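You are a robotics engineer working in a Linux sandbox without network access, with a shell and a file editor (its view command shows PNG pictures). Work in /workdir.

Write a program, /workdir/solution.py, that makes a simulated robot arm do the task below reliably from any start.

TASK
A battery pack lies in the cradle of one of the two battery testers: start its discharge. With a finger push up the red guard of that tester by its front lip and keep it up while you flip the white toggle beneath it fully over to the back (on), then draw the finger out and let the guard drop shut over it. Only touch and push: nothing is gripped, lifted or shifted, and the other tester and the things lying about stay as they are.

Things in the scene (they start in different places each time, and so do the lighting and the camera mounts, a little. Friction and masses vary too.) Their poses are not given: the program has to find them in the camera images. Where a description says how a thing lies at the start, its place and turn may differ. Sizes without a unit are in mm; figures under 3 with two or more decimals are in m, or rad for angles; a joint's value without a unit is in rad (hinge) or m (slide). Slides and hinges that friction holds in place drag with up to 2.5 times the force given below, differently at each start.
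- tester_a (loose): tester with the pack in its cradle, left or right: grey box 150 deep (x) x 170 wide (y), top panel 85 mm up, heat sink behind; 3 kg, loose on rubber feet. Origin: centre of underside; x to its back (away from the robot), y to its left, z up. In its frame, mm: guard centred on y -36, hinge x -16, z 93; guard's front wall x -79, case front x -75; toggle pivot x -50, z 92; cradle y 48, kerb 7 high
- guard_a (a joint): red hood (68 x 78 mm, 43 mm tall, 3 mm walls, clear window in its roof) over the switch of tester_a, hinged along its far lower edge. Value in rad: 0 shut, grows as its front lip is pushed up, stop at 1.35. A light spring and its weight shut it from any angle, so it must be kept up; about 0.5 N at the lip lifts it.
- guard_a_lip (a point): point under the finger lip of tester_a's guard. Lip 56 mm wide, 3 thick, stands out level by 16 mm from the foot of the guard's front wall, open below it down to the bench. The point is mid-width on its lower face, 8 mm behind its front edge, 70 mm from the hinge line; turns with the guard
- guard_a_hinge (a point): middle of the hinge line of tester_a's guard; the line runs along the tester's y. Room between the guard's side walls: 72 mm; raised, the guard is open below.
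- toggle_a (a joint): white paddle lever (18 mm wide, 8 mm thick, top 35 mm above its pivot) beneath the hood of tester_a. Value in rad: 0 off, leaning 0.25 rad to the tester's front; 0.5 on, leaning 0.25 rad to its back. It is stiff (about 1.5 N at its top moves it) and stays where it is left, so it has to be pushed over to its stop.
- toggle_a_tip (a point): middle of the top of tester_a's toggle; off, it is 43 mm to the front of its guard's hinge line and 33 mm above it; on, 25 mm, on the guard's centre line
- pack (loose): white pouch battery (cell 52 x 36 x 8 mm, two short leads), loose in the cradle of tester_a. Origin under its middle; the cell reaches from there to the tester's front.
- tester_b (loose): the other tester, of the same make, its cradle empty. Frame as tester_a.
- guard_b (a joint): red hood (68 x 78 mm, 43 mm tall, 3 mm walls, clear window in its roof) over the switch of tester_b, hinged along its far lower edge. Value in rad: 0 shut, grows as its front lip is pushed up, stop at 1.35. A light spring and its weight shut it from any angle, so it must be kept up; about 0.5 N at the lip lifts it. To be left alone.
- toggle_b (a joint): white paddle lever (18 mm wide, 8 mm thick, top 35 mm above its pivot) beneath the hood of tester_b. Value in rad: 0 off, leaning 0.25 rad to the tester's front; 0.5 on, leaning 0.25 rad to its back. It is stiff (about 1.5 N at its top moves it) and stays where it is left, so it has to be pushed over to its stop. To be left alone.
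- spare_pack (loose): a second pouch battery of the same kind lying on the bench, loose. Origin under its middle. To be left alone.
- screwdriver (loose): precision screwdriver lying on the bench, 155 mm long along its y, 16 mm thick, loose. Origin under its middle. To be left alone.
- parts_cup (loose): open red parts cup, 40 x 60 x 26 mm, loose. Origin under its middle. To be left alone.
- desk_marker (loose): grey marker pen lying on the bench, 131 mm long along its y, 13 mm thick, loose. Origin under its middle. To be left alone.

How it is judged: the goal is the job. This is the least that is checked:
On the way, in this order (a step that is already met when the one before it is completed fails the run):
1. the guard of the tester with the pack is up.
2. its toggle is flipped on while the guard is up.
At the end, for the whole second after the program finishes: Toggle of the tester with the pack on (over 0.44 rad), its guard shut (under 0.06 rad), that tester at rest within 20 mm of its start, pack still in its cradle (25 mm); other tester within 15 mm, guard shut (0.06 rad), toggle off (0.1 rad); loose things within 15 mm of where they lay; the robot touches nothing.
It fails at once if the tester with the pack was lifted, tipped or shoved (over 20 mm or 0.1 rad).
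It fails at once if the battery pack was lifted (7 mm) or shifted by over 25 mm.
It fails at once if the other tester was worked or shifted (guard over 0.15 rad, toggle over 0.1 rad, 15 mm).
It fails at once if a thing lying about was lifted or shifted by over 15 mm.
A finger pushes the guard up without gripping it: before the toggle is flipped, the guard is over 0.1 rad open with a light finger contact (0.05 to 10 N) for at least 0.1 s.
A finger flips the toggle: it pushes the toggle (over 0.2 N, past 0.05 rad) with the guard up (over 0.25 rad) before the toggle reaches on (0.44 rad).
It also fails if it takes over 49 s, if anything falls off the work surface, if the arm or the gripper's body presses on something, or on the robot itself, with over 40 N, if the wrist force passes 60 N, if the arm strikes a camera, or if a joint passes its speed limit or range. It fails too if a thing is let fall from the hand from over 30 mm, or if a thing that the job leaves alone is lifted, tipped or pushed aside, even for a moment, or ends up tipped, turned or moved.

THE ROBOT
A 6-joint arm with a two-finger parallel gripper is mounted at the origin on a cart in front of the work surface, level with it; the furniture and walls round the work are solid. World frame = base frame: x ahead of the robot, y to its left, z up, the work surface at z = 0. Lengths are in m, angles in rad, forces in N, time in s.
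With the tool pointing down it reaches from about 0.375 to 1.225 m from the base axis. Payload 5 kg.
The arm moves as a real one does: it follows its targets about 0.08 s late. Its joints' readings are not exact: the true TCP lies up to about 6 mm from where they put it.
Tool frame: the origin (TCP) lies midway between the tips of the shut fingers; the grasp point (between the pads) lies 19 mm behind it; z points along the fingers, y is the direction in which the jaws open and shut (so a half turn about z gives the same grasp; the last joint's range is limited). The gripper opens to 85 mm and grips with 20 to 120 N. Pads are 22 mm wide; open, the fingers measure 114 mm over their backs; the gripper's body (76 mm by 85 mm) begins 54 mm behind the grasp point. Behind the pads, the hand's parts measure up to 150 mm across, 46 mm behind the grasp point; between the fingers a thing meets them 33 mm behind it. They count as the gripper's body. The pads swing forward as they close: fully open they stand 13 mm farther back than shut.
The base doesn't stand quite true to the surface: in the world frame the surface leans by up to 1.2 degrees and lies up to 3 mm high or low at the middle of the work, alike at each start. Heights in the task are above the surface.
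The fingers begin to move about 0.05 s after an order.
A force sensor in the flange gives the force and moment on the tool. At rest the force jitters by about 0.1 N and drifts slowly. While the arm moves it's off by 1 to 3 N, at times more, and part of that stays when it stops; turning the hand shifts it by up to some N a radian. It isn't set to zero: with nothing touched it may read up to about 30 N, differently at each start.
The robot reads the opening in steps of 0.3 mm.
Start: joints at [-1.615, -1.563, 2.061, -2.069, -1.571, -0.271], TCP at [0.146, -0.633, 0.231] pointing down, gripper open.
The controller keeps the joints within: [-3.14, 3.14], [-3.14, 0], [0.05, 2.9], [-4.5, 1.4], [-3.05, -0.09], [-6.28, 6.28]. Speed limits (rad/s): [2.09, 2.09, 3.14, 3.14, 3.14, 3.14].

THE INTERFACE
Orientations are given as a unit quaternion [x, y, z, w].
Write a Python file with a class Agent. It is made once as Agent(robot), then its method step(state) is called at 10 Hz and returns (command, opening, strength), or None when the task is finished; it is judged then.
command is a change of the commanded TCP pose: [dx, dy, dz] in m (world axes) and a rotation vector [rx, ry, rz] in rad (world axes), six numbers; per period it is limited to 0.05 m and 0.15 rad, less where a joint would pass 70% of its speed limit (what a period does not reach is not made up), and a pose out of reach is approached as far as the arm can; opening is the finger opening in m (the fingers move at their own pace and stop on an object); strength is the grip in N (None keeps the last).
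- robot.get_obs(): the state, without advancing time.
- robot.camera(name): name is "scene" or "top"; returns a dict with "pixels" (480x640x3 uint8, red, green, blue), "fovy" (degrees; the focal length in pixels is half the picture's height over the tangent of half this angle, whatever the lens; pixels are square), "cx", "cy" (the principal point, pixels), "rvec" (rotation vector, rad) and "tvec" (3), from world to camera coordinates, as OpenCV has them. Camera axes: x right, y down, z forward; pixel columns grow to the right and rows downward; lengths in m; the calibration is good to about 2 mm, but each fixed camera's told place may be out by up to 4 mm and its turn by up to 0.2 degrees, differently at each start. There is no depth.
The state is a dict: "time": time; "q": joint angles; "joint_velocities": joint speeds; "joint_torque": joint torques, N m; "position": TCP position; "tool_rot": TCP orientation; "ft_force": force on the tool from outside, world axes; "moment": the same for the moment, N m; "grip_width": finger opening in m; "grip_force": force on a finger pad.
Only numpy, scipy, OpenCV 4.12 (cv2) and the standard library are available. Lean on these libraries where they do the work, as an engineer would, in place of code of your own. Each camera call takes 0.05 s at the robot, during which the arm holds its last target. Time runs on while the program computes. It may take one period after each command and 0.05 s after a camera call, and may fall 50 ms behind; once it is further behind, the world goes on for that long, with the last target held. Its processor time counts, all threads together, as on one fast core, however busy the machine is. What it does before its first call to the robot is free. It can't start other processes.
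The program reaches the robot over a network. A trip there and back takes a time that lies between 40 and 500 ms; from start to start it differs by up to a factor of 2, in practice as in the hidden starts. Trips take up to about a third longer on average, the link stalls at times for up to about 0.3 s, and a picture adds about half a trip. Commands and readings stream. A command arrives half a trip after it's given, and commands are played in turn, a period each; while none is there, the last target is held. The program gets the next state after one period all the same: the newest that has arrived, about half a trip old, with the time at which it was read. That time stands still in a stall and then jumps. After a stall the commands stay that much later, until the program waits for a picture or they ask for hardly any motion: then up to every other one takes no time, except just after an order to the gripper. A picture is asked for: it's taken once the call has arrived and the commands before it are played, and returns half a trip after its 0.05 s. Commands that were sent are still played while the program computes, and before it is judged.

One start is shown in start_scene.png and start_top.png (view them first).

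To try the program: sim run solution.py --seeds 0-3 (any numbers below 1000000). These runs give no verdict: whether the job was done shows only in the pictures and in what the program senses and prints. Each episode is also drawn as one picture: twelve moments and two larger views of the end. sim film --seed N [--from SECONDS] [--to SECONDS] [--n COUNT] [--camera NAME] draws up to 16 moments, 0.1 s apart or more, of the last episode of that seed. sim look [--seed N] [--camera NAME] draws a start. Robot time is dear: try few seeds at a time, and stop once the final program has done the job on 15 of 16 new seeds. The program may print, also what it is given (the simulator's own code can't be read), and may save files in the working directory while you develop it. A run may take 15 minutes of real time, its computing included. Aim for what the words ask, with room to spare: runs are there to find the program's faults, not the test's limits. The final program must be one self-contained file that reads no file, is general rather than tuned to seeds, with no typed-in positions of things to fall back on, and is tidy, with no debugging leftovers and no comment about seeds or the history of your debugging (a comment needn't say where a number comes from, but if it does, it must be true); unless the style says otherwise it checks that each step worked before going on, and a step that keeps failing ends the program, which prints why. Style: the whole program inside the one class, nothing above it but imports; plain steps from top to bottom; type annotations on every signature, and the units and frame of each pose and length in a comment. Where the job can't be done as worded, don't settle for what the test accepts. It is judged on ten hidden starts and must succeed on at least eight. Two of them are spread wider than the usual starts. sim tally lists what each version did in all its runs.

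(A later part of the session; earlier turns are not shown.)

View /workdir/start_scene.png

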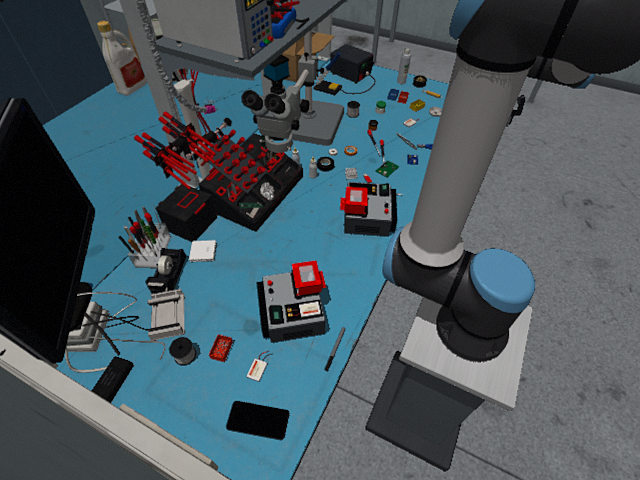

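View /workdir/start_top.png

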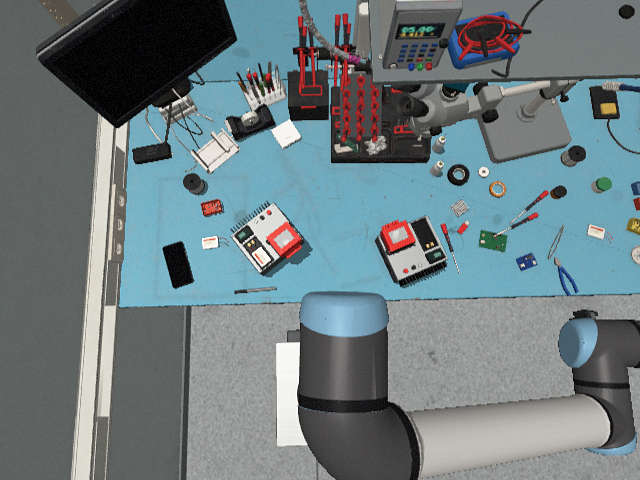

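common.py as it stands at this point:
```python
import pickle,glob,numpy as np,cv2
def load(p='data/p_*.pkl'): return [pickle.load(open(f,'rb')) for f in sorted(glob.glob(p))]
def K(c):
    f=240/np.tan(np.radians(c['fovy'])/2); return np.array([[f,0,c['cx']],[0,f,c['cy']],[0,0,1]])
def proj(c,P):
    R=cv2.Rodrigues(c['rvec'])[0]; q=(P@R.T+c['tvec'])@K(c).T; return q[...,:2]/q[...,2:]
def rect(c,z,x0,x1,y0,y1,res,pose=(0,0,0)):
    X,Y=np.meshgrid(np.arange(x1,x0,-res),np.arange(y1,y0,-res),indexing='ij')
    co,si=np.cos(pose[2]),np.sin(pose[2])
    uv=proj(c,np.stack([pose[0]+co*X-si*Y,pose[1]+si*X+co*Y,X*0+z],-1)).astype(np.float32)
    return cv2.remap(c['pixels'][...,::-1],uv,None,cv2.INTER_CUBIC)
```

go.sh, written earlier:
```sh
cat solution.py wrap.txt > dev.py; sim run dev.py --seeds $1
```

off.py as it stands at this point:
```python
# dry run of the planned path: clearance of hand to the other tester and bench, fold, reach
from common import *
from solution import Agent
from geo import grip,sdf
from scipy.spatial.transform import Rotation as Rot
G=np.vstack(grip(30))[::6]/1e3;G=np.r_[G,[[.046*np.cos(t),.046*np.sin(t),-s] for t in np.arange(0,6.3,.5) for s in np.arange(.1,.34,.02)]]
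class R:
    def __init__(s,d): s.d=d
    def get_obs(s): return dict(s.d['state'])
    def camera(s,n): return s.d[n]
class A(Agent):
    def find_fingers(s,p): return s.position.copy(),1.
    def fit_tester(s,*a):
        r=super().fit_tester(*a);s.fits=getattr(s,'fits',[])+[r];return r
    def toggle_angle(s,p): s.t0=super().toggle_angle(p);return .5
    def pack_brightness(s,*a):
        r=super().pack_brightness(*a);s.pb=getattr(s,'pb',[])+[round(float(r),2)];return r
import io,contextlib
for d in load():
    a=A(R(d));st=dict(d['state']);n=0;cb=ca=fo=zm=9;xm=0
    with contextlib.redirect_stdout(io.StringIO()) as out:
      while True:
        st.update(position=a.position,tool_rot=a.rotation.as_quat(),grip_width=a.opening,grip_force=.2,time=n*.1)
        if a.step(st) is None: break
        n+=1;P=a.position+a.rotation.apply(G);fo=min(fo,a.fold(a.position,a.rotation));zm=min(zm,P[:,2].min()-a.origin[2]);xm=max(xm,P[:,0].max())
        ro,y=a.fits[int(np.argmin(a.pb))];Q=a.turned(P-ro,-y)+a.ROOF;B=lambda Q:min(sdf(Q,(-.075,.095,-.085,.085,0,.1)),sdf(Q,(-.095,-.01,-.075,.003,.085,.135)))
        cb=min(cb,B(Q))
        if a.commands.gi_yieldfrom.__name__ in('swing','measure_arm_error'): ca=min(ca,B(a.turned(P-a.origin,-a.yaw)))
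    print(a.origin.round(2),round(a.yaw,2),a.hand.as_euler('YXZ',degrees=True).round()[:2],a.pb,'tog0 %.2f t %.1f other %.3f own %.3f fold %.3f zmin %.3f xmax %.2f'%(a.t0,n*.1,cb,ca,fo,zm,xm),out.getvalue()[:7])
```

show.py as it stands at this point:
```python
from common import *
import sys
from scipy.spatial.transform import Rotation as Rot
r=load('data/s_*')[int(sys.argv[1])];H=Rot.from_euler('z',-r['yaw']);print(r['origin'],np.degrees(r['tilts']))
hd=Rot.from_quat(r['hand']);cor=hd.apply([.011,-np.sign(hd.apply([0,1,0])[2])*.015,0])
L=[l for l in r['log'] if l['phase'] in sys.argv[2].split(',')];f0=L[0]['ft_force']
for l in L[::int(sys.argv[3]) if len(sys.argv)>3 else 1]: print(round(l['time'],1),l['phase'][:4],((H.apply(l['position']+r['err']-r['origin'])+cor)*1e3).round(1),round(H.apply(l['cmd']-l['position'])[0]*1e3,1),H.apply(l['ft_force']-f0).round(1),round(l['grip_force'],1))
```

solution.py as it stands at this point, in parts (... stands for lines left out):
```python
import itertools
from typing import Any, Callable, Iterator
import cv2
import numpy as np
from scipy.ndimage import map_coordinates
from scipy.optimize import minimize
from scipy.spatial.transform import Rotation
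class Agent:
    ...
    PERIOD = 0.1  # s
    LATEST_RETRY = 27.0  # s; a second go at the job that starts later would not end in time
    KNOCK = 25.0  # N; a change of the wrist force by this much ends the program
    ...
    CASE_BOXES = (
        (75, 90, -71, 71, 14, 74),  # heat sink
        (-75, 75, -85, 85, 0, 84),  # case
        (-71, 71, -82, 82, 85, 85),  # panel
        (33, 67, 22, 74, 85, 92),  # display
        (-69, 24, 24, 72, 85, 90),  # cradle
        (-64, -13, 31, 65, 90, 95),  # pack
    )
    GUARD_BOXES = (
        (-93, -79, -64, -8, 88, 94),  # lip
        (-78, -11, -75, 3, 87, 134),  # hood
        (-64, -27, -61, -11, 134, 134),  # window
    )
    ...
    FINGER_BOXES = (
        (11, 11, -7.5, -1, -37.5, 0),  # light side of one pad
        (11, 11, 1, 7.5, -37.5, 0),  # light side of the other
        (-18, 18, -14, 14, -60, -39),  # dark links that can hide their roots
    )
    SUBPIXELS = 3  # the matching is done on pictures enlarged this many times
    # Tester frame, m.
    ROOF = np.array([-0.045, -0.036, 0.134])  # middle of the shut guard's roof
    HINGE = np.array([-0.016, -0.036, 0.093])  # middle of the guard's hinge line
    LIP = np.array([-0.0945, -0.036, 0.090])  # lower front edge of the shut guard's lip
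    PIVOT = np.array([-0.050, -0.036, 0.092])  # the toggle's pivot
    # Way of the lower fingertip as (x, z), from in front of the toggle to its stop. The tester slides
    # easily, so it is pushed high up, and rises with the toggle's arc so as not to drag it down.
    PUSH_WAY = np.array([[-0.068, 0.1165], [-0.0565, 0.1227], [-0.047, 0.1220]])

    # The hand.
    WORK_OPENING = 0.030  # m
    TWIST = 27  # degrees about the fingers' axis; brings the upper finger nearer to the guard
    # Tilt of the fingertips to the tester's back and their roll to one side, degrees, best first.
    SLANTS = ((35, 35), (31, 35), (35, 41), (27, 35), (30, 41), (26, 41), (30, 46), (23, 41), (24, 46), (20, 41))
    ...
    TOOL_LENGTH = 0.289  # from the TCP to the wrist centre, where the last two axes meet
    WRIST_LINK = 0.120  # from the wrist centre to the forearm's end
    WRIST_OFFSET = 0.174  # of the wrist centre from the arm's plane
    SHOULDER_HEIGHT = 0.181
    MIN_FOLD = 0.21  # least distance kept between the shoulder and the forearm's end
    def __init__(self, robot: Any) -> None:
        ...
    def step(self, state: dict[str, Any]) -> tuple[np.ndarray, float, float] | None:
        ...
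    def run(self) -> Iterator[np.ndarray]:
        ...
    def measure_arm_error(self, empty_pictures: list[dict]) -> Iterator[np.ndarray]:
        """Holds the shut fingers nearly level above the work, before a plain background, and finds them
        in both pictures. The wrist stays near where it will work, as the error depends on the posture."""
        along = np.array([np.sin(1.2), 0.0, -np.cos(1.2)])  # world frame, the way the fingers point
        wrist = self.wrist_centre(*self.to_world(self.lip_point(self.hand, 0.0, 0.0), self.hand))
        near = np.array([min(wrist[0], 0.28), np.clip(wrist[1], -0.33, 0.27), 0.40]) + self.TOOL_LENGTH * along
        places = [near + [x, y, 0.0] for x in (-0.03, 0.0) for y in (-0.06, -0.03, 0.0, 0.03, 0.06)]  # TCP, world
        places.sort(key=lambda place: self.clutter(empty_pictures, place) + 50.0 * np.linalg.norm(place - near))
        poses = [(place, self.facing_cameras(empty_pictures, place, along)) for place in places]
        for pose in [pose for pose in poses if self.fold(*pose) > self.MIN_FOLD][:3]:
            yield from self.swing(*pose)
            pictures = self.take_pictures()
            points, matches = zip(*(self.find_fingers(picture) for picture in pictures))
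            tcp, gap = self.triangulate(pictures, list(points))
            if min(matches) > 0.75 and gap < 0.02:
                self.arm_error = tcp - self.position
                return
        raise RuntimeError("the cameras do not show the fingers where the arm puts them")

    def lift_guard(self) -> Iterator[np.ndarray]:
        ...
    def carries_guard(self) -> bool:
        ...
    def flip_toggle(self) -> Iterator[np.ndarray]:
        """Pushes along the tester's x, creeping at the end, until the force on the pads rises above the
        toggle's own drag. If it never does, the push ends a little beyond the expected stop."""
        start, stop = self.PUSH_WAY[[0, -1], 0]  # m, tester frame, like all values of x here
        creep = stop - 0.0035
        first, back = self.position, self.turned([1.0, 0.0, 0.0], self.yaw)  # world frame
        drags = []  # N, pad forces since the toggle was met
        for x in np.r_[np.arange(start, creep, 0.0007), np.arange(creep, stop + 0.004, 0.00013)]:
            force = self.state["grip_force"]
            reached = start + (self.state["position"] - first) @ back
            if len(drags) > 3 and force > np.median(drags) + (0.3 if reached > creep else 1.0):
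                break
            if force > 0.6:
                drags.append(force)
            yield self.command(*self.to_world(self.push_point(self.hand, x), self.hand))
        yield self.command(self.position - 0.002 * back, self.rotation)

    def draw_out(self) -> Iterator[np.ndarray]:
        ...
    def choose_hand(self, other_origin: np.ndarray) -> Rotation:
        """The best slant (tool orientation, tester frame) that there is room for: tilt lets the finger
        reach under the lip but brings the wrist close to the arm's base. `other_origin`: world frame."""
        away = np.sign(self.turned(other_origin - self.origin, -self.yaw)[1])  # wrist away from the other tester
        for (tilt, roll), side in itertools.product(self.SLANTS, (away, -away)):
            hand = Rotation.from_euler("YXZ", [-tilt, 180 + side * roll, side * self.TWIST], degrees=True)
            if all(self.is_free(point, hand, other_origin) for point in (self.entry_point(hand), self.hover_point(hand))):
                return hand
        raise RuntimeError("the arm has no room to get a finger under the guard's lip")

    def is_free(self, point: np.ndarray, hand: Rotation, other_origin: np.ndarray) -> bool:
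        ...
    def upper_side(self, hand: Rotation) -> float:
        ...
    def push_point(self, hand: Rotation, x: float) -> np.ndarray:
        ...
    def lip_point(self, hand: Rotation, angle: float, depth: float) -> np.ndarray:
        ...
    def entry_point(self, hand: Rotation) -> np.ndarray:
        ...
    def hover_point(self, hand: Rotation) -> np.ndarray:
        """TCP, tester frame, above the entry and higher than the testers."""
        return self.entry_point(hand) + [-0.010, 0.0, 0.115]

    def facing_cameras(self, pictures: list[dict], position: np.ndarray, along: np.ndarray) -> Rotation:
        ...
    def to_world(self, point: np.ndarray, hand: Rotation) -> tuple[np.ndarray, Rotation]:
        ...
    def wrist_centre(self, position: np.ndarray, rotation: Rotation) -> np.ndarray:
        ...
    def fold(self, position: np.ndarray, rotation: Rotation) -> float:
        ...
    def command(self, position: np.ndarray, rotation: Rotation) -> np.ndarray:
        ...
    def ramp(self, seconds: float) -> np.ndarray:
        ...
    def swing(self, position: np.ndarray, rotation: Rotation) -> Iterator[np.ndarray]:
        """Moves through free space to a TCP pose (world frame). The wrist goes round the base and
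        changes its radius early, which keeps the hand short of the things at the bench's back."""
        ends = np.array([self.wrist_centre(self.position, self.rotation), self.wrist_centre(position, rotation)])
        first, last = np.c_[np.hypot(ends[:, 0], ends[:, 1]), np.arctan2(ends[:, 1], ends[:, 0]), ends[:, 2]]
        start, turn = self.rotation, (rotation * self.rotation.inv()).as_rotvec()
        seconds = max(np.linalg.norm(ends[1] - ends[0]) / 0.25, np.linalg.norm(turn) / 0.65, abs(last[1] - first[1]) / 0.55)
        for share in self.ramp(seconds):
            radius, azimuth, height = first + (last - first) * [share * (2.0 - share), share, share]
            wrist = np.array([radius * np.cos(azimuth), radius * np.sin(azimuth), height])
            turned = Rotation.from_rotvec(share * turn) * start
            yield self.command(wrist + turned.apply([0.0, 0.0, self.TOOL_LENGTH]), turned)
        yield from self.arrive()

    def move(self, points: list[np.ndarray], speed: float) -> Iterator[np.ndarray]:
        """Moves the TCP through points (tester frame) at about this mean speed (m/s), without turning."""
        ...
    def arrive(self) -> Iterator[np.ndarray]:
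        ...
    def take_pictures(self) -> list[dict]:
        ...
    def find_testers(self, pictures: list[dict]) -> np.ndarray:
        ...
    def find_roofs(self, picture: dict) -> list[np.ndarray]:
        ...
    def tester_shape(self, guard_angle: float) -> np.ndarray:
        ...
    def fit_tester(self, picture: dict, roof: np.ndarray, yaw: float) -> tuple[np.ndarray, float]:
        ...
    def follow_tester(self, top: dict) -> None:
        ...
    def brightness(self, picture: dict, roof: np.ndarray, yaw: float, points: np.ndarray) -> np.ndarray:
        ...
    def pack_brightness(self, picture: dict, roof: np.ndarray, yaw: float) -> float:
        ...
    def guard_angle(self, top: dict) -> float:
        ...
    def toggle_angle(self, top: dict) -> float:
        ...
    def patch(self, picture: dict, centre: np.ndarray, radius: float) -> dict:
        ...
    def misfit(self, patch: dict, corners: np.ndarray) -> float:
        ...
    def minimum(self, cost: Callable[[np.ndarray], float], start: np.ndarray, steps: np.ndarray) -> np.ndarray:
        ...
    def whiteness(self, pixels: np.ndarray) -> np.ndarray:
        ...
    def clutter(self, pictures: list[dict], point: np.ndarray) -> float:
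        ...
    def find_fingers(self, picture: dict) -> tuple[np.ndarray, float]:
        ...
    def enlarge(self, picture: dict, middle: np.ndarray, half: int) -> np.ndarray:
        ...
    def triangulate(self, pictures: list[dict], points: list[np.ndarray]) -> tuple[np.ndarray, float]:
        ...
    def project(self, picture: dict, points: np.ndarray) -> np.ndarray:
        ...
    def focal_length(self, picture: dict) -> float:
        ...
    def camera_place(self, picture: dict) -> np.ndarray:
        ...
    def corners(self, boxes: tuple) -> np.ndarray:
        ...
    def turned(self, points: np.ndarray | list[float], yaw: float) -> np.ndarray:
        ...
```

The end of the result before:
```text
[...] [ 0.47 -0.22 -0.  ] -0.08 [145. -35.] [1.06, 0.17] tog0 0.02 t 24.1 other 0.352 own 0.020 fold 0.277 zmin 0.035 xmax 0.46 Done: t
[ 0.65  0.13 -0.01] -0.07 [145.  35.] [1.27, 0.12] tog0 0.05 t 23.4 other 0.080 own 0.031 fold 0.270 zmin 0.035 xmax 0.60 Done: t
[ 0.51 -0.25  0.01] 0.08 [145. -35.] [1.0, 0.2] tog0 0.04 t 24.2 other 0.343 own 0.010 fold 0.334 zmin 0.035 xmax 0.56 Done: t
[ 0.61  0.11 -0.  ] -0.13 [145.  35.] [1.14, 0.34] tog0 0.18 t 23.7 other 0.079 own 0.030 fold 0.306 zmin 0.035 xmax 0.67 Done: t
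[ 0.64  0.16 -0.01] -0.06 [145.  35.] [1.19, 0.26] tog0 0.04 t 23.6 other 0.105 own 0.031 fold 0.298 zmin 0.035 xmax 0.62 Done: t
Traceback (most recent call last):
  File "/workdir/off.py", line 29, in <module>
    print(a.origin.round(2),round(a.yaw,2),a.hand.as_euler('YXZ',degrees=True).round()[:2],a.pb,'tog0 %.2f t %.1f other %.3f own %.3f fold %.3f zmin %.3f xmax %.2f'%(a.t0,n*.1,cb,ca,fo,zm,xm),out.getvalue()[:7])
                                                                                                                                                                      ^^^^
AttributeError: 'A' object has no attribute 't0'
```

```bash
cd /workdir; sed -i "s/a.t0,n/getattr(a,'t0',9),n/; s/getvalue()\[:7\]/getvalue()[:50].strip(),wh/" off.py; python3 - <<'E'
s=open('off.py').read()
s=s.replace("ca=min(ca,B(a.turned(P-a.origin,-a.yaw)))","ca,wh=min((ca,wh),(B(a.turned(P-a.origin,-a.yaw)),(n,(a.turned(a.position-a.origin,-a.yaw)*1e3).round().tolist())))").replace("xm=0\n","xm=0;wh=(0,)\n").replace("for d in load():","import sys\nfor d in load()[int(sys.argv[1]):int(sys.argv[2])]:")
open('off.py','w').write(s)
E
OMP_NUM_THREADS=1 python3 off.py 22 40
```

```text
[ 0.47 -0.22 -0.  ] -0.08 [145. -35.] [1.06, 0.17] tog0 0.02 t 24.1 other 0.352 own 0.020 fold 0.277 zmin 0.035 xmax 0.46 Done: the toggle is on (0.50 rad) and the guard is (58, [-100.0, -54.0, 167.0])
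[ 0.65  0.13 -0.01] -0.07 [145.  35.] [1.27, 0.12] tog0 0.05 t 23.4 other 0.080 own 0.031 fold 0.270 zmin 0.035 xmax 0.60 Done: the toggle is on (0.50 rad) and the guard is (55, [-115.0, -22.0, 173.0])
[ 0.51 -0.25  0.01] 0.08 [145. -35.] [1.0, 0.2] tog0 0.04 t 24.2 other 0.343 own 0.010 fold 0.334 zmin 0.035 xmax 0.56 Done: the toggle is on (0.50 rad) and the guard is (59, [-89.0, -56.0, 160.0])
[ 0.61  0.11 -0.  ] -0.13 [145.  35.] [1.14, 0.34] tog0 0.18 t 23.7 other 0.079 own 0.030 fold 0.306 zmin 0.035 xmax 0.67 Done: the toggle is on (0.50 rad) and the guard is (58, [-118.0, -20.0, 170.0])
[ 0.64  0.16 -0.01] -0.06 [145.  35.] [1.19, 0.26] tog0 0.04 t 23.6 other 0.105 own 0.031 fold 0.298 zmin 0.035 xmax 0.62 Done: the toggle is on (0.50 rad) and the guard is (57, [-116.0, -22.0, 173.0])
[ 0.53 -0.25 -0.01] -0.62 [145.  35.] [0.14, 1.13] tog0 9.00 t 0.0 other 9.000 own 9.000 fold 9.000 zmin 9.000 xmax 0.00 Stopped: the cameras do not show the fingers where (0,)
[ 0.56  0.08 -0.  ] -0.36 [145.  35.] [1.05, 0.26] tog0 0.02 t 23.5 other 0.095 own 0.023 fold 0.281 zmin 0.035 xmax 0.60 Done: the toggle is on (0.50 rad) and the guard is (55, [-98.0, -17.0, 171.0])
[0.56 0.24 0.01] -0.15 [145.  35.] [1.18, 0.15] tog0 0.07 t 23.7 other 0.115 own 0.021 fold 0.342 zmin 0.035 xmax 0.66 Done: the toggle is on (0.50 rad) and the guard is (57, [-95.0, -22.0, 171.0])
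[ 0.47  0.24 -0.01] 0.04 [145.  35.] [1.23, 0.16] tog0 0.03 t 23.8 other 0.083 own 0.025 fold 0.253 zmin 0.035 xmax 0.62 Done: the toggle is on (0.50 rad) and the guard is (58, [-93.0, -25.0, 177.0])
[ 0.52 -0.25  0.01] -0.31 [145. -35.] [0.31, 1.01] tog0 0.05 t 24.4 other 0.201 own 0.023 fold 0.304 zmin 0.035 xmax 0.51 Done: the toggle is on (0.50 rad) and the guard is (60, [-102.0, -55.0, 170.0])
[ 0.57 -0.18  0.01] 0.03 [145. -35.] [1.05, 0.13] tog0 0.03 t 24.1 other 0.258 own 0.020 fold 0.293 zmin 0.035 xmax 0.53 Done: the toggle is on (0.50 rad) and the guard is (58, [-106.0, -62.0, 161.0])
[ 0.59 -0.15  0.01] 0.14 [145. -35.] [0.14, 1.09] tog0 0.03 t 24.0 other 0.271 own 0.024 fold 0.293 zmin 0.035 xmax 0.55 Done: the toggle is on (0.50 rad) and the guard is (58, [-115.0, -62.0, 160.0])
[ 0.52  0.12 -0.  ] 0.05 [150.  41.] [1.08, 0.35] tog0 0.01 t 24.0 other 0.077 own 0.024 fold 0.216 zmin 0.035 xmax 0.64 Done: the toggle is on (0.50 rad) and the guard is (59, [-108.0, -15.0, 171.0])
[ 0.49 -0.14  0.01] 0.06 [145. -35.] [0.34, 1.16] tog0 0.00 t 24.1 other 0.215 own 0.014 fold 0.300 zmin 0.035 xmax 0.54 Done: the toggle is on (0.50 rad) and the guard is (58, [-98.0, -61.0, 160.0])
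[ 0.57  0.23 -0.01] 0.15 [145.  35.] [1.11, 0.28] tog0 0.06 t 23.7 other 0.078 own 0.031 fold 0.276 zmin 0.035 xmax 0.67 Done: the toggle is on (0.50 rad) and the guard is (58, [-113.0, -30.0, 174.0])
[ 0.5  -0.28  0.01] 0.08 [145. -35.] [1.15, 0.2] tog0 0.05 t 24.2 other 0.299 own 0.011 fold 0.333 zmin 0.035 xmax 0.56 Done: the toggle is on (0.50 rad) and the guard is (59, [-87.0, -54.0, 161.0])
[0.65 0.1  0.01] 0.4 [145.  35.] [0.24, 1.16] tog0 0.02 t 23.0 other 0.054 own 0.032 fold 0.235 zmin 0.035 xmax 0.63 Done: the toggle is on (0.50 rad) and the guard is (52, [-118.0, -32.0, 173.0])
[ 0.57 -0.1   0.01] -0.2 [145. -35.] [0.18, 1.1] tog0 0.01 t 24.1 other 0.133 own 0.027 fold 0.235 zmin 0.035 xmax 0.53 Done: the toggle is on (0.50 rad) and the guard is (59, [-115.0, -57.0, 167.0])
```

```bash
cd /workdir; python3 - <<'E'
s=open('solution.py').read()
a=s.index("        for (tilt, roll), side in itertools.product");b=s.index("            hand = Rotation.from_euler(\"YXZ\"")
s=s[:a]+'''        choices = sorted((rank + handicap, tilt, roll, side) for rank, (tilt, roll) in enumerate(self.SLANTS)
                         for side, handicap in ((away, 0.0), (-away, 3.5)))
        for _, tilt, roll, side in choices:
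'''+s[b:]
s=s.replace("""        places = [near + [x, y, 0.0] for x in (-0.03, 0.0) for y in (-0.06, -0.03, 0.0, 0.03, 0.06)]  # TCP, world
""","""        shifts = itertools.product((-0.03, 0.0, 0.03), (-0.06, -0.03, 0.0, 0.03, 0.06), (0.0, 0.06))
        places = [near + shift for shift in shifts]  # TCP, world frame
""").replace("min(wrist[0], 0.28), np.clip","np.clip(wrist[0], 0.22, 0.27), np.clip")
a=s.index("        ends = np.array([self.wrist_centre");b=s.index("    def move(")
s=s[:a]+'''        ends = np.array([self.wrist_centre(self.position, self.rotation), self.wrist_centre(position, rotation)])
        # The wrist's radius and azimuth and the TCP's height, at either end.
        first, last = np.c_[np.hypot(*ends.T[:2]), np.arctan2(ends[:, 1], ends[:, 0]), [self.position[2], position[2]]]
        start, turn = self.rotation, (rotation * self.rotation.inv()).as_rotvec()
        seconds = max(np.linalg.norm(ends[1] - ends[0]) / 0.25, np.linalg.norm(turn) / 0.65, abs(last[1] - first[1]) / 0.55)
        for share in self.ramp(seconds):
            radius, azimuth, height = first + (last - first) * [share * (2.0 - share), share, share]
            turned = Rotation.from_rotvec(share * turn) * start
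            x, y, _ = self.turned([radius, 0.0, 0.0], azimuth) + turned.apply([0.0, 0.0, self.TOOL_LENGTH])
            yield self.command(np.array([x, y, height]), turned)
        yield from self.arrive()

'''+s[b:]
s=s.replace("[-0.010, 0.0, 0.115]","[-0.015, 0.0, 0.125]")
open('solution.py','w').write(s)
E
OMP_NUM_THREADS=1 python3 off.py 0 40 | cut -c1-140; cat > cov.py <<'E'
from common import *
from solution import Agent
class R:
    def get_obs(s): return dict(ft_force=[0]*3,position=[0]*3,tool_rot=[0,0,0,1])
a=Agent(R())
for x in (.42,.45,.48,.52):
  for yaw in (-.6,-.3,0,.3,.6):
    o=[]
    for y in (-.3,-.2,-.12,-.05,.05,.12,.2,.28):
        a.origin=np.array([x,y,0]);a.yaw=yaw
        try: e=a.choose_hand(np.array([.58,y-np.sign(y)*.3,0])).as_euler('YXZ',degrees=True);o.append('%2.0f/%+3.0f'%(180-e[0],-e[1]))
        except RuntimeError: o.append('  --  ')
    print(x,'%+.1f'%yaw,*o)
E
python3 cov.py
```

```text
[ 0.55  0.21 -0.01] 0.25 [145.  35.] [1.14, 0.13] tog0 0.02 t 23.7 other 0.112 own 0.046 fold 0.233 zmin 0.035 xmax 0.67 Done: the toggle is
[ 0.48 -0.16  0.  ] -0.11 [145. -35.] [1.07, 0.18] tog0 0.08 t 24.3 other 0.265 own 0.044 fold 0.277 zmin 0.035 xmax 0.53 Done: the toggle i
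[ 0.56 -0.18  0.  ] 0.41 [145. -35.] [0.14, 1.14] tog0 0.06 t 24.2 other 0.290 own 0.045 fold 0.306 zmin 0.035 xmax 0.57 Done: the toggle is
[ 0.59  0.07 -0.  ] -0.31 [145.  35.] [0.15, 1.15] tog0 0.03 t 24.2 other 0.083 own 0.046 fold 0.309 zmin 0.035 xmax 0.64 Done: the toggle i
[0.59 0.06 0.  ] -0.14 [145.  35.] [1.06, 0.15] tog0 0.06 t 23.2 other 0.127 own 0.046 fold 0.269 zmin 0.035 xmax 0.57 Done: the toggle is o
[ 0.47 -0.23  0.01] 0.02 [145. -35.] [1.05, 0.22] tog0 0.03 t 24.4 other 0.229 own 0.043 fold 0.326 zmin 0.035 xmax 0.55 Done: the toggle is
[ 0.67  0.15 -0.  ] 0.09 [145.  35.] [1.04, 0.34] tog0 0.04 t 23.4 other 0.078 own 0.046 fold 0.231 zmin 0.035 xmax 0.63 Done: the toggle is
[ 0.51 -0.06 -0.  ] 0.03 [145. -35.] [0.21, 1.1] tog0 0.05 t 24.2 other 0.140 own 0.045 fold 0.253 zmin 0.035 xmax 0.52 Done: the toggle is 
[ 0.53  0.05 -0.  ] -0.22 [145.  35.] [1.21, 0.11] tog0 0.02 t 23.3 other 0.124 own 0.043 fold 0.218 zmin 0.035 xmax 0.57 Done: the toggle i
[ 0.69  0.18 -0.  ] -0.21 [145.  35.] [0.28, 1.17] tog0 0.04 t 23.9 other 0.112 own 0.046 fold 0.292 zmin 0.035 xmax 0.64 Done: the toggle i
[ 0.52 -0.18 -0.  ] 0.14 [145. -35.] [0.25, 1.04] tog0 0.08 t 24.2 other 0.244 own 0.045 fold 0.306 zmin 0.035 xmax 0.55 Done: the toggle is
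[ 0.55  0.22 -0.  ] 0.5 [149.  35.] [1.07, 0.22] tog0 0.04 t 23.7 other 0.074 own 0.048 fold 0.210 zmin 0.036 xmax 0.63 Done: the toggle is 
[ 0.48 -0.18  0.01] -0.23 [145. -35.] [0.24, 1.04] tog0 0.03 t 24.3 other 0.223 own 0.044 fold 0.256 zmin 0.035 xmax 0.50 Done: the toggle i
[ 0.5  -0.25  0.  ] 0.06 [145. -35.] [0.32, 1.09] tog0 0.09 t 24.2 other 0.250 own 0.043 fold 0.306 zmin 0.035 xmax 0.55 Done: the toggle is
[ 0.55 -0.11  0.  ] -0.02 [145. -35.] [1.14, 0.14] tog0 0.04 t 24.3 other 0.118 own 0.045 fold 0.297 zmin 0.035 xmax 0.55 Done: the toggle i
[0.52 0.12 0.  ] -0.5 [145.  35.] [1.02, 0.32] tog0 0.02 t 24.0 other 0.117 own 0.043 fold 0.293 zmin 0.035 xmax 0.61 Done: the toggle is on
[ 0.5  -0.12 -0.01] 0.37 [145. -35.] [1.06, 0.15] tog0 0.06 t 24.2 other 0.215 own 0.045 fold 0.327 zmin 0.035 xmax 0.55 Done: the toggle is
[ 0.53 -0.2   0.01] -0.1 [145. -35.] [1.18, 0.15] tog0 0.06 t 24.4 other 0.248 own 0.045 fold 0.327 zmin 0.035 xmax 0.55 Done: the toggle is
[ 0.63  0.12 -0.  ] -0.35 [145.  35.] [1.14, 0.32] tog0 0.04 t 24.1 other 0.152 own 0.046 fold 0.379 zmin 0.035 xmax 0.69 Done: the toggle i
[ 0.55 -0.07  0.01] 0.22 [145. -35.] [0.29, 1.13] tog0 0.02 t 24.2 other 0.207 own 0.045 fold 0.315 zmin 0.035 xmax 0.55 Done: the toggle is
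[ 0.49 -0.17  0.  ] -0.14 [145. -35.] [0.12, 1.21] tog0 0.03 t 24.3 other 0.267 own 0.045 fold 0.277 zmin 0.035 xmax 0.53 Done: the toggle i
[0.61 0.12 0.  ] -0.47 [145.  35.] [0.28, 1.13] tog0 0.02 t 24.3 other 0.092 own 0.046 fold 0.358 zmin 0.035 xmax 0.67 Done: the toggle is o
[ 0.47 -0.22 -0.  ] -0.08 [145. -35.] [1.06, 0.17] tog0 0.02 t 24.3 other 0.352 own 0.044 fold 0.293 zmin 0.035 xmax 0.53 Done: the toggle i
[ 0.65  0.13 -0.01] -0.07 [145.  35.] [1.27, 0.12] tog0 0.05 t 23.6 other 0.139 own 0.046 fold 0.273 zmin 0.035 xmax 0.60 Done: the toggle i
[ 0.51 -0.25  0.01] 0.08 [145. -35.] [1.0, 0.2] tog0 0.04 t 24.4 other 0.343 own 0.044 fold 0.327 zmin 0.035 xmax 0.55 Done: the toggle is o
[ 0.61  0.11 -0.  ] -0.13 [145.  35.] [1.14, 0.34] tog0 0.18 t 23.5 other 0.146 own 0.046 fold 0.306 zmin 0.035 xmax 0.63 Done: the toggle i
[ 0.64  0.16 -0.01] -0.06 [145.  35.] [1.19, 0.26] tog0 0.04 t 23.5 other 0.148 own 0.046 fold 0.341 zmin 0.035 xmax 0.63 Done: the toggle i
[ 0.53 -0.25 -0.01] -0.62 [153. -35.] [0.14, 1.13] tog0 0.02 t 24.9 other 0.170 own 0.048 fold 0.213 zmin 0.037 xmax 0.55 Done: the toggle i
[ 0.56  0.08 -0.  ] -0.36 [145.  35.] [1.05, 0.26] tog0 0.02 t 23.6 other 0.114 own 0.043 fold 0.298 zmin 0.035 xmax 0.62 Done: the toggle i
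[0.56 0.24 0.01] -0.15 [145.  35.] [1.18, 0.15] tog0 0.07 t 23.8 other 0.152 own 0.043 fold 0.357 zmin 0.035 xmax 0.67 Done: the toggle is o
[ 0.47  0.24 -0.01] 0.04 [145.  35.] [1.23, 0.16] tog0 0.03 t 23.8 other 0.119 own 0.043 fold 0.253 zmin 0.035 xmax 0.62 Done: the toggle is
[ 0.52 -0.25  0.01] -0.31 [145. -35.] [0.31, 1.01] tog0 0.05 t 24.5 other 0.201 own 0.044 fold 0.304 zmin 0.035 xmax 0.54 Done: the toggle i
[ 0.57 -0.18  0.01] 0.03 [145. -35.] [1.05, 0.13] tog0 0.03 t 24.3 other 0.258 own 0.045 fold 0.306 zmin 0.035 xmax 0.55 Done: the toggle is
[ 0.59 -0.15  0.01] 0.14 [145. -35.] [0.14, 1.09] tog0 0.03 t 24.2 other 0.271 own 0.045 fold 0.327 zmin 0.035 xmax 0.55 Done: the toggle is
[ 0.52  0.12 -0.  ] 0.05 [150.  41.] [1.08, 0.35] tog0 0.01 t 24.2 other 0.134 own 0.046 fold 0.216 zmin 0.035 xmax 0.62 Done: the toggle is
[ 0.49 -0.14  0.01] 0.06 [145. -35.] [0.34, 1.16] tog0 0.00 t 24.3 other 0.215 own 0.044 fold 0.300 zmin 0.035 xmax 0.54 Done: the toggle is
[ 0.57  0.23 -0.01] 0.15 [145.  35.] [1.11, 0.28] tog0 0.06 t 23.8 other 0.115 own 0.045 fold 0.276 zmin 0.035 xmax 0.69 Done: the toggle is
[ 0.5  -0.28  0.01] 0.08 [145. -35.] [1.15, 0.2] tog0 0.05 t 24.3 other 0.299 own 0.043 fold 0.327 zmin 0.035 xmax 0.55 Done: the toggle is 
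[0.65 0.1  0.01] 0.4 [145.  35.] [0.24, 1.16] tog0 0.02 t 22.7 other 0.054 own 0.046 fold 0.211 zmin 0.035 xmax 0.63 Done: the toggle is on 
[ 0.57 -0.1   0.01] -0.2 [145. -35.] [0.18, 1.1] tog0 0.01 t 24.3 other 0.133 own 0.045 fold 0.235 zmin 0.035 xmax 0.53 Done: the toggle is 
0.42 -0.6 35/+35   --   24/-46 35/-41 35/-35 35/-35 35/-35 35/-35
0.42 -0.3 35/+35 35/+35 26/+41   --   30/-46 35/-35 35/-35 35/-35
0.42 +0.0 35/+35 35/+35 35/+35 31/+35   --     --   35/-41 35/-35
0.42 +0.3 35/+35 35/+35 35/+35 35/+35 35/+35 30/+41   --   35/-41
0.42 +0.6 35/+35 35/+35 35/+35 35/+35 35/+35 35/+35 35/+35 31/+35
0.45 -0.6 35/+35 24/+46 26/-41 31/-35 35/-35 35/-35 35/-35 35/-35
0.45 -0.3 35/+35 35/+35 26/+41   --   30/-41 35/-35 35/-35 35/-35
0.45 +0.0 35/+35 35/+35 35/+35 35/+35 24/+46 24/-46 35/-35 35/-35
0.45 +0.3 35/+35 35/+35 35/+35 35/+35 35/+35 35/+41 30/+46 31/-35
0.45 +0.6 35/+35 35/+35 35/+35 35/+35 35/+35 35/+35 35/+35 35/+35
0.48 -0.6 35/+35 30/-41 35/-41 35/-35 35/-35 35/-35 35/-35 35/-35
0.48 -0.3 35/+35 35/+35 30/+41 24/-46 31/-35 35/-35 35/-35 35/-35
0.48 +0.0 35/+35 35/+35 35/+35 35/+35 30/+46 26/-41 35/-35 35/-35
0.48 +0.3 35/+35 35/+35 35/+35 35/+35 35/+35 35/+35 30/+41 35/-35
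0.48 +0.6 35/+35 35/+35 35/+35 35/+35 35/+35 35/+35 35/+35 35/+35
0.52 -0.6 35/+35 35/-35 35/-35 35/-35 35/-35 35/-35 35/-35 35/-35
0.52 -0.3 35/+35 35/+35 35/+41 30/-41 35/-35 35/-35 35/-35 35/-35
0.52 +0.0 35/+35 35/+35 35/+35 35/+35 30/-46 31/-35 35/-35 35/-35
0.52 +0.3 35/+35 35/+35 35/+35 35/+35 35/+35 35/+35 35/-41 35/-35
0.52 +0.6 35/+35 35/+35 35/+35 35/+35 35/+35 35/+35 35/+35 35/-41
```

```bash
cd /workdir; sh go.sh 100-105 | grep -v -e drawn -e printed
```

```text
seed 100: ran (36.88 s, 0.3 s of it while the program computed)
  peaks (forces smoothed over 0.04 s; joint_speed as a share of its limit): {'wrist_N': 6.78, 'joint_speed': 0.49}
    Done: the toggle is on (0.51 rad) and the guard is shut.
    at [ 0.48  0.21 -0.01] -0.35 slant [145.  35.] match [0.89, 0.9] err [-4. -6. -5.] | touch -61.1 end -47.9 drag 1.89 last 2.70 liftmax 0.22 | moved 0.1 q3 2.60 dF 8
seed 101: ran (39.43 s, 0.28 s of it while the program computed)
  peaks (forces smoothed over 0.04 s; joint_speed as a share of its limit): {'wrist_N': 8.8, 'joint_speed': 0.27}
    Done: the toggle is on (0.51 rad) and the guard is shut.
    at [ 0.55 -0.24  0.  ] -0.12 slant [145. -35.] match [0.91, 0.96] err [-0.  0. -6.] | touch -60.1 end -45.5 drag 2.50 last 3.37 liftmax 0.20 | moved 0.1 q3 2.59 dF 9
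seed 102: ran (25.59 s, 0.28 s of it while the program computed)
  peaks (forces smoothed over 0.04 s; joint_speed as a share of its limit): {'wrist_N': 7.48, 'joint_speed': 0.35}
    Done: the toggle is on (0.51 rad) and the guard is shut.
    at [ 0.63  0.08 -0.  ] -0.49 slant [145.  35.] match [0.92, 0.92] err [-4.  1. -2.] | touch -61.1 end -46.8 drag 1.79 last 2.54 liftmax 0.19 | moved 0.3 q3 2.53 dF 8
seed 103: ran (39.06 s, 0.29 s of it while the program computed)
  peaks (forces smoothed over 0.04 s; joint_speed as a share of its limit): {'wrist_N': 7.51, 'joint_speed': 0.27}
    Done: the toggle is on (0.48 rad) and the guard is shut.
    at [ 0.59 -0.09  0.02] 0.09 slant [145. -35.] match [0.93, 0.95] err [-9. 11.  8.] | touch -61.0 end -45.4 drag 1.93 last 2.87 liftmax 0.17 | moved 0.2 q3 2.62 dF 9
seed 104: ran (26.07 s, 0.31 s of it while the program computed)
  peaks (forces smoothed over 0.04 s; joint_speed as a share of its limit): {'wrist_N': 6.3, 'joint_speed': 0.32}
    Done: the toggle is on (0.52 rad) and the guard is shut.
    at [ 0.56  0.17 -0.  ] -0.13 slant [145.  35.] match [0.88, 0.92] err [-7. -1. -5.] | touch -61.1 end -45.7 drag 1.56 last 2.00 liftmax 0.17 | moved 0.1 q3 2.64 dF 6
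seed 105: ran (26.0 s, 0.29 s of it while the program computed)
  peaks (forces smoothed over 0.04 s; joint_speed as a share of its limit): {'wrist_N': 5.98, 'joint_speed': 0.33}
    Done: the toggle is on (0.52 rad) and the guard is shut.
    at [0.54 0.21 0.01] -0.13 slant [145.  35.] match [0.89, 0.92] err [-6.  2.  8.] | touch -62.0 end -45.8 drag 1.63 last 1.95 liftmax 0.17 | moved 0.1 q3 2.60 dF 9
6 run
```

```bash
cd /workdir; cat > tm.py <<'E'
from common import *
import sys,itertools
from scipy.spatial.transform import Rotation as Rot
for r in load('data/s_*')[-int(sys.argv[1]):]:
    L=r['log'];print(r['origin'].round(2),[(k[:5],round(g[0]['time'],1),len(g)) for k,g in ((k,list(g)) for k,g in itertools.groupby(L,lambda l:l['phase']))],round(L[-1]['time'],1),len(r['pics']))
    print('   lift contact z',[round((l['position']+r['err']-r['origin'])[2]*1e3) for l in L if l['phase']=='lift_guard' and l['grip_force']>.04][:1], 'lag',np.median([np.argmin([np.linalg.norm(L[i]['position']-L[i-k]['cmd']) for k in range(15)]) for i in range(20,len(L))]))
E
python3 tm.py 6
```

```text
[ 0.63  0.08 -0.  ] [('measu', 0.0, 46), ('swing', 5.2, 24), ('lift_', 8.1, 57), ('flip_', 13.8, 59), ('draw_', 19.7, 43)] 23.9 5
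   lift contact z [67] lag 3.0
[ 0.48  0.21 -0.01] [('measu', 0.0, 43), ('swing', 4.8, 22), ('lift_', 7.4, 56), ('flip_', 13.0, 31), ('draw_', 16.1, 42), ('lift_', 20.3, 56), ('flip_', 26.1, 50), ('draw_', 31.1, 43)] 35.3 6
   lift contact z [69] lag 3.0
[ 0.59 -0.09  0.02] [('measu', 0.0, 40), ('swing', 4.6, 29), ('lift_', 7.8, 56), ('flip_', 13.4, 30), ('draw_', 16.4, 41), ('lift_', 20.6, 56), ('flip_', 26.4, 68), ('draw_', 33.1, 44)] 37.5 6
   lift contact z [65] lag 3.0
[ 0.55 -0.24  0.  ] [('measu', 0.0, 42), ('swing', 4.8, 30), ('lift_', 8.1, 56), ('flip_', 13.7, 30), ('draw_', 16.7, 41), ('lift_', 20.8, 56), ('flip_', 26.6, 69), ('draw_', 33.5, 44)] 37.8 6
   lift contact z [68] lag 3.0
[ 0.56  0.17 -0.  ] [('measu', 0.0, 44), ('swing', 5.1, 21), ('lift_', 7.6, 57), ('flip_', 13.3, 67), ('draw_', 20.0, 45)] 24.4 5
   lift contact z [63] lag 3.0
[0.54 0.21 0.01] [('measu', 0.0, 45), ('swing', 5.0, 21), ('lift_', 7.5, 59), ('flip_', 13.4, 67), ('draw_', 20.1, 44)] 24.4 5
   lift contact z [61] lag 3.0
```

```bash
cd /workdir; for i in -5 -4 -3; do python3 show.py $i flip_toggle | sed -n 10,75p | awk '{printf "%s ", $NF} END{print ""}'; done; python3 show.py -3 flip_toggle | head -32
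```

```text
0.2 0.2 0.2 0.2 0.2 0.9 1.6 1.6 1.5 1.5 1.5 1.5 1.5 1.5 1.6 1.7 1.8 1.9 1.9 2.0 2.0 2.0 2.0 0.2 0.2 0.2 0.2 0.2 0.2 0.2 0.2 0.2 0.2 0.2 0.2 0.2 0.2 0.2 0.2 0.2 0.2 0.2 0.2 0.2 0.2 0.2 0.2 0.2 0.2 0.2 0.2 0.3 0.6 1.0 1.6 1.9 1.9 1.9 1.9 1.9 1.9 1.9 1.9 1.9 1.9 1.9 
0.2 0.2 0.2 0.2 0.3 1.7 1.6 1.6 1.5 1.5 1.5 1.5 1.5 1.6 1.7 1.8 1.8 1.9 2.0 2.0 2.0 2.0 0.2 0.2 0.2 0.2 0.2 0.2 0.2 0.2 0.2 0.2 0.2 0.2 0.2 0.2 0.2 0.2 0.2 0.2 0.2 0.2 0.2 0.2 0.2 0.2 0.2 0.2 0.2 0.2 1.3 1.8 1.8 1.9 1.9 1.9 1.9 1.9 1.9 1.9 1.9 1.9 1.9 1.9 1.9 1.9 
0.2 0.2 0.2 0.2 0.2 0.2 0.9 2.0 2.0 1.9 1.9 1.9 2.0 2.1 2.2 2.3 2.4 2.5 2.5 2.6 2.6 2.6 0.2 0.2 0.2 0.2 0.2 0.2 0.2 0.2 0.2 0.2 0.2 0.2 0.2 0.2 0.2 0.2 0.2 0.2 0.2 0.2 0.2 0.2 0.2 0.2 0.2 0.2 0.2 0.2 0.2 0.5 1.4 2.1 2.4 2.4 2.4 2.4 2.4 2.4 2.4 2.5 2.5 2.5 2.5 2.5 
[ 5.53734688e-01 -2.42202222e-01  5.33263289e-04] [ 145.  -35. -153.]
13.7 flip [-68.2 -39.  116.1] 0.2 [0. 0. 0.] 0.2
13.8 flip [-68.  -39.  116.5] 0.7 [-0.3 -0.1 -0.1] 0.2
13.9 flip [-68.  -39.  116.5] 1.4 [-0.4 -0.2 -0.2] 0.2
14.0 flip [-67.7 -39.  116.6] 1.8 [-0.3 -0.3 -0.7] 0.2
14.1 flip [-67.1 -39.  117. ] 1.9 [-0.3 -0.1  0.2] 0.2
14.2 flip [-66.4 -39.  117.4] 1.9 [-1.   0.1  0.4] 0.2
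14.3 flip [-65.7 -39.  117.7] 1.9 [-0.6 -0.3  0.4] 0.2
14.4 flip [-65.  -39.  118.1] 1.9 [-0.6 -0.2  0.5] 0.2
14.5 flip [-64.3 -39.  118.5] 1.9 [-0.5 -0.3  0.3] 0.2
14.6 flip [-63.6 -39.  118.9] 1.9 [-0.6 -0.1  1. ] 0.2
14.7 flip [-62.9 -39.  119.2] 1.9 [-1.4 -0.2  0.6] 0.2
14.8 flip [-62.2 -39.  119.6] 1.9 [-1.1 -0.2  1.1] 0.2
14.9 flip [-61.5 -39.  120. ] 1.9 [-0.5  0.2  1.1] 0.2
15.0 flip [-60.8 -39.  120.4] 1.9 [-0.4 -0.1  0.7] 0.2
15.1 flip [-60.1 -39.  120.7] 1.9 [-1.7 -0.4  0.2] 0.9
15.2 flip [-59.6 -38.9 121. ] 2.1 [-4.1 -1.2 -1.4] 2.0
15.3 flip [-58.9 -38.9 121.3] 2.1 [-3.7 -0.8 -2.1] 2.0
15.4 flip [-58.2 -38.8 121.6] 2.1 [-3.6 -1.2 -2.9] 1.9
15.5 flip [-57.5 -38.8 122. ] 2.1 [-3.5 -1.  -2.9] 1.9
15.6 flip [-56.8 -38.8 122.3] 2.1 [-3.8 -0.7 -3. ] 1.9
15.7 flip [-56.1 -38.8 122.4] 2.1 [-3.9 -0.5 -1.8] 2.0
15.8 flip [-55.4 -38.8 122.4] 2.1 [-4.4 -0.6 -0.5] 2.1
15.9 flip [-54.7 -38.9 122.4] 2.1 [-4.9 -0.7  0.8] 2.2
16.0 flip [-53.9 -38.9 122.4] 2.0 [-5.1 -0.3  1.9] 2.3
16.1 flip [-53.2 -39.  122.4] 2.0 [-5.2 -0.   3.6] 2.4
16.2 flip [-52.4 -39.  122.4] 1.9 [-5.1  0.1  4.8] 2.5
16.3 flip [-51.7 -39.  122.4] 1.2 [-5.1  0.5  4.8] 2.5
16.4 flip [-51.  -39.  122.3] 0.6 [-5.1  0.1  5.8] 2.6
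16.5 flip [-50.6 -39.  122.3] 0.3 [-4.7  0.3  5.5] 2.6
16.6 flip [-50.5 -39.  122.3] -1.8 [-4.7  0.1  5.5] 2.6
26.6 flip [-68.1 -38.8 116.1] 0.2 [-0.  -0.1 -0.2] 0.2
```

```bash
cd /workdir; python3 - <<'E'
s=open('solution.py').read()
s=s.replace("[[-0.068, 0.1165], [-0.0565, 0.1227], [-0.047, 0.1220]]","[[-0.068, 0.117], [-0.052, 0.122], [-0.047, 0.122]]")
s=s.replace("if len(drags) > 3 and force > np.median(drags) + (0.3 if reached > creep else 1.0):","if len(drags) > 7 and force > np.median(drags[-5:]) + (0.35 if reached > creep else 1.0):")
s=s.replace("until the force on the pads rises above the\n        toggle's own drag.","until the force on the pads jumps above the\n        toggle's own drag.")
open('solution.py','w').write(s)
E
sh go.sh 200-207 | grep -v -e drawn -e printed
```

```text
seed 200: ran (24.21 s, 0.24 s of it while the program computed)
  peaks (forces smoothed over 0.04 s; joint_speed as a share of its limit): {'wrist_N': 5.36, 'joint_speed': 0.4}
    Done: the toggle is on (0.50 rad) and the guard is shut.
    at [ 0.66  0.14 -0.  ] -0.51 slant [145.  35.] match [0.9, 0.91] err [-6. -3. -3.] | touch -62.2 end -48.1 drag 1.28 last 1.93 liftmax 0.17 | moved 0.2 q3 2.65 dF 4
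seed 201: ran (27.28 s, 0.24 s of it while the program computed)
  peaks (forces smoothed over 0.04 s; joint_speed as a share of its limit): {'wrist_N': 6.39, 'joint_speed': 0.34}
    Done: the toggle is on (0.45 rad) and the guard is shut.
    at [0.57 0.19 0.  ] -0.09 slant [145.  35.] match [0.92, 0.91] err [-6. -0. -1.] | touch -62.2 end -43.9 drag 2.20 last 2.20 liftmax 0.17 | moved 4.9 q3 2.59 dF 7
seed 202: ran (24.13 s, 0.26 s of it while the program computed)
  peaks (forces smoothed over 0.04 s; joint_speed as a share of its limit): {'wrist_N': 6.74, 'joint_speed': 0.33}
    Done: the toggle is on (0.49 rad) and the guard is shut.
    at [ 0.58  0.17 -0.01] 0.22 slant [145.  35.] match [0.89, 0.9] err [-3. -0. -7.] | touch -61.5 end -47.6 drag 1.99 last 2.37 liftmax 0.17 | moved 0.1 q3 2.74 dF 9
seed 203: ran (26.72 s, 0.24 s of it while the program computed)
  peaks (forces smoothed over 0.04 s; joint_speed as a share of its limit): {'wrist_N': 7.67, 'joint_speed': 0.44}
    Done: the toggle is on (0.50 rad) and the guard is shut.
    at [0.65 0.22 0.01] -0.39 slant [145.  35.] match [0.9, 0.94] err [-6.  3.  7.] | touch -61.1 end -45.3 drag 1.90 last 2.63 liftmax 0.17 | moved 0.4 q3 2.73 dF 6
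seed 204: ran (22.76 s, 0.23 s of it while the program computed)
  peaks (forces smoothed over 0.04 s; joint_speed as a share of its limit): {'wrist_N': 5.3, 'joint_speed': 0.38}
    Done: the toggle is on (0.51 rad) and the guard is shut.
    at [ 0.6   0.25 -0.01] -0.28 slant [145.  35.] match [0.91, 0.88] err [-3. -3. -8.] | touch -62.2 end -49.7 drag 1.34 last 1.93 liftmax 0.17 | moved 0.3 q3 2.49 dF 5
seed 205: ran (27.48 s, 0.23 s of it while the program computed)
  peaks (forces smoothed over 0.04 s; joint_speed as a share of its limit): {'wrist_N': 5.74, 'joint_speed': 0.31}
    Done: the toggle is on (0.49 rad) and the guard is shut.
    at [ 0.65  0.16 -0.  ] -0.12 slant [145.  35.] match [0.91, 0.89] err [-6. -0.  0.] | touch -61.8 end -43.9 drag 2.01 last 2.08 liftmax 0.17 | moved 5.4 q3 2.67 dF 7
seed 206: ran (25.01 s, 0.23 s of it while the program computed)
  peaks (forces smoothed over 0.04 s; joint_speed as a share of its limit): {'wrist_N': 5.48, 'joint_speed': 0.34}
    Done: the toggle is on (0.50 rad) and the guard is shut.
    at [ 0.59  0.05 -0.01] -0.37 slant [145.  35.] match [0.91, 0.92] err [-6. -2. -9.] | touch -61.4 end -46.9 drag 1.21 last 2.11 liftmax 0.17 | moved 0.0 q3 2.60 dF 6
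seed 207: ran (24.54 s, 0.23 s of it while the program computed)
  peaks (forces smoothed over 0.04 s; joint_speed as a share of its limit): {'wrist_N': 5.97, 'joint_speed': 0.3}
    Done: the toggle is on (0.50 rad) and the guard is shut.
    at [0.65 0.17 0.01] -0.07 slant [145.  35.] match [0.86, 0.93] err [-9. -2.  4.] | touch -61.5 end -46.9 drag 1.59 last 2.11 liftmax 0.17 | moved 0.0 q3 2.67 dF 10
8 run
```

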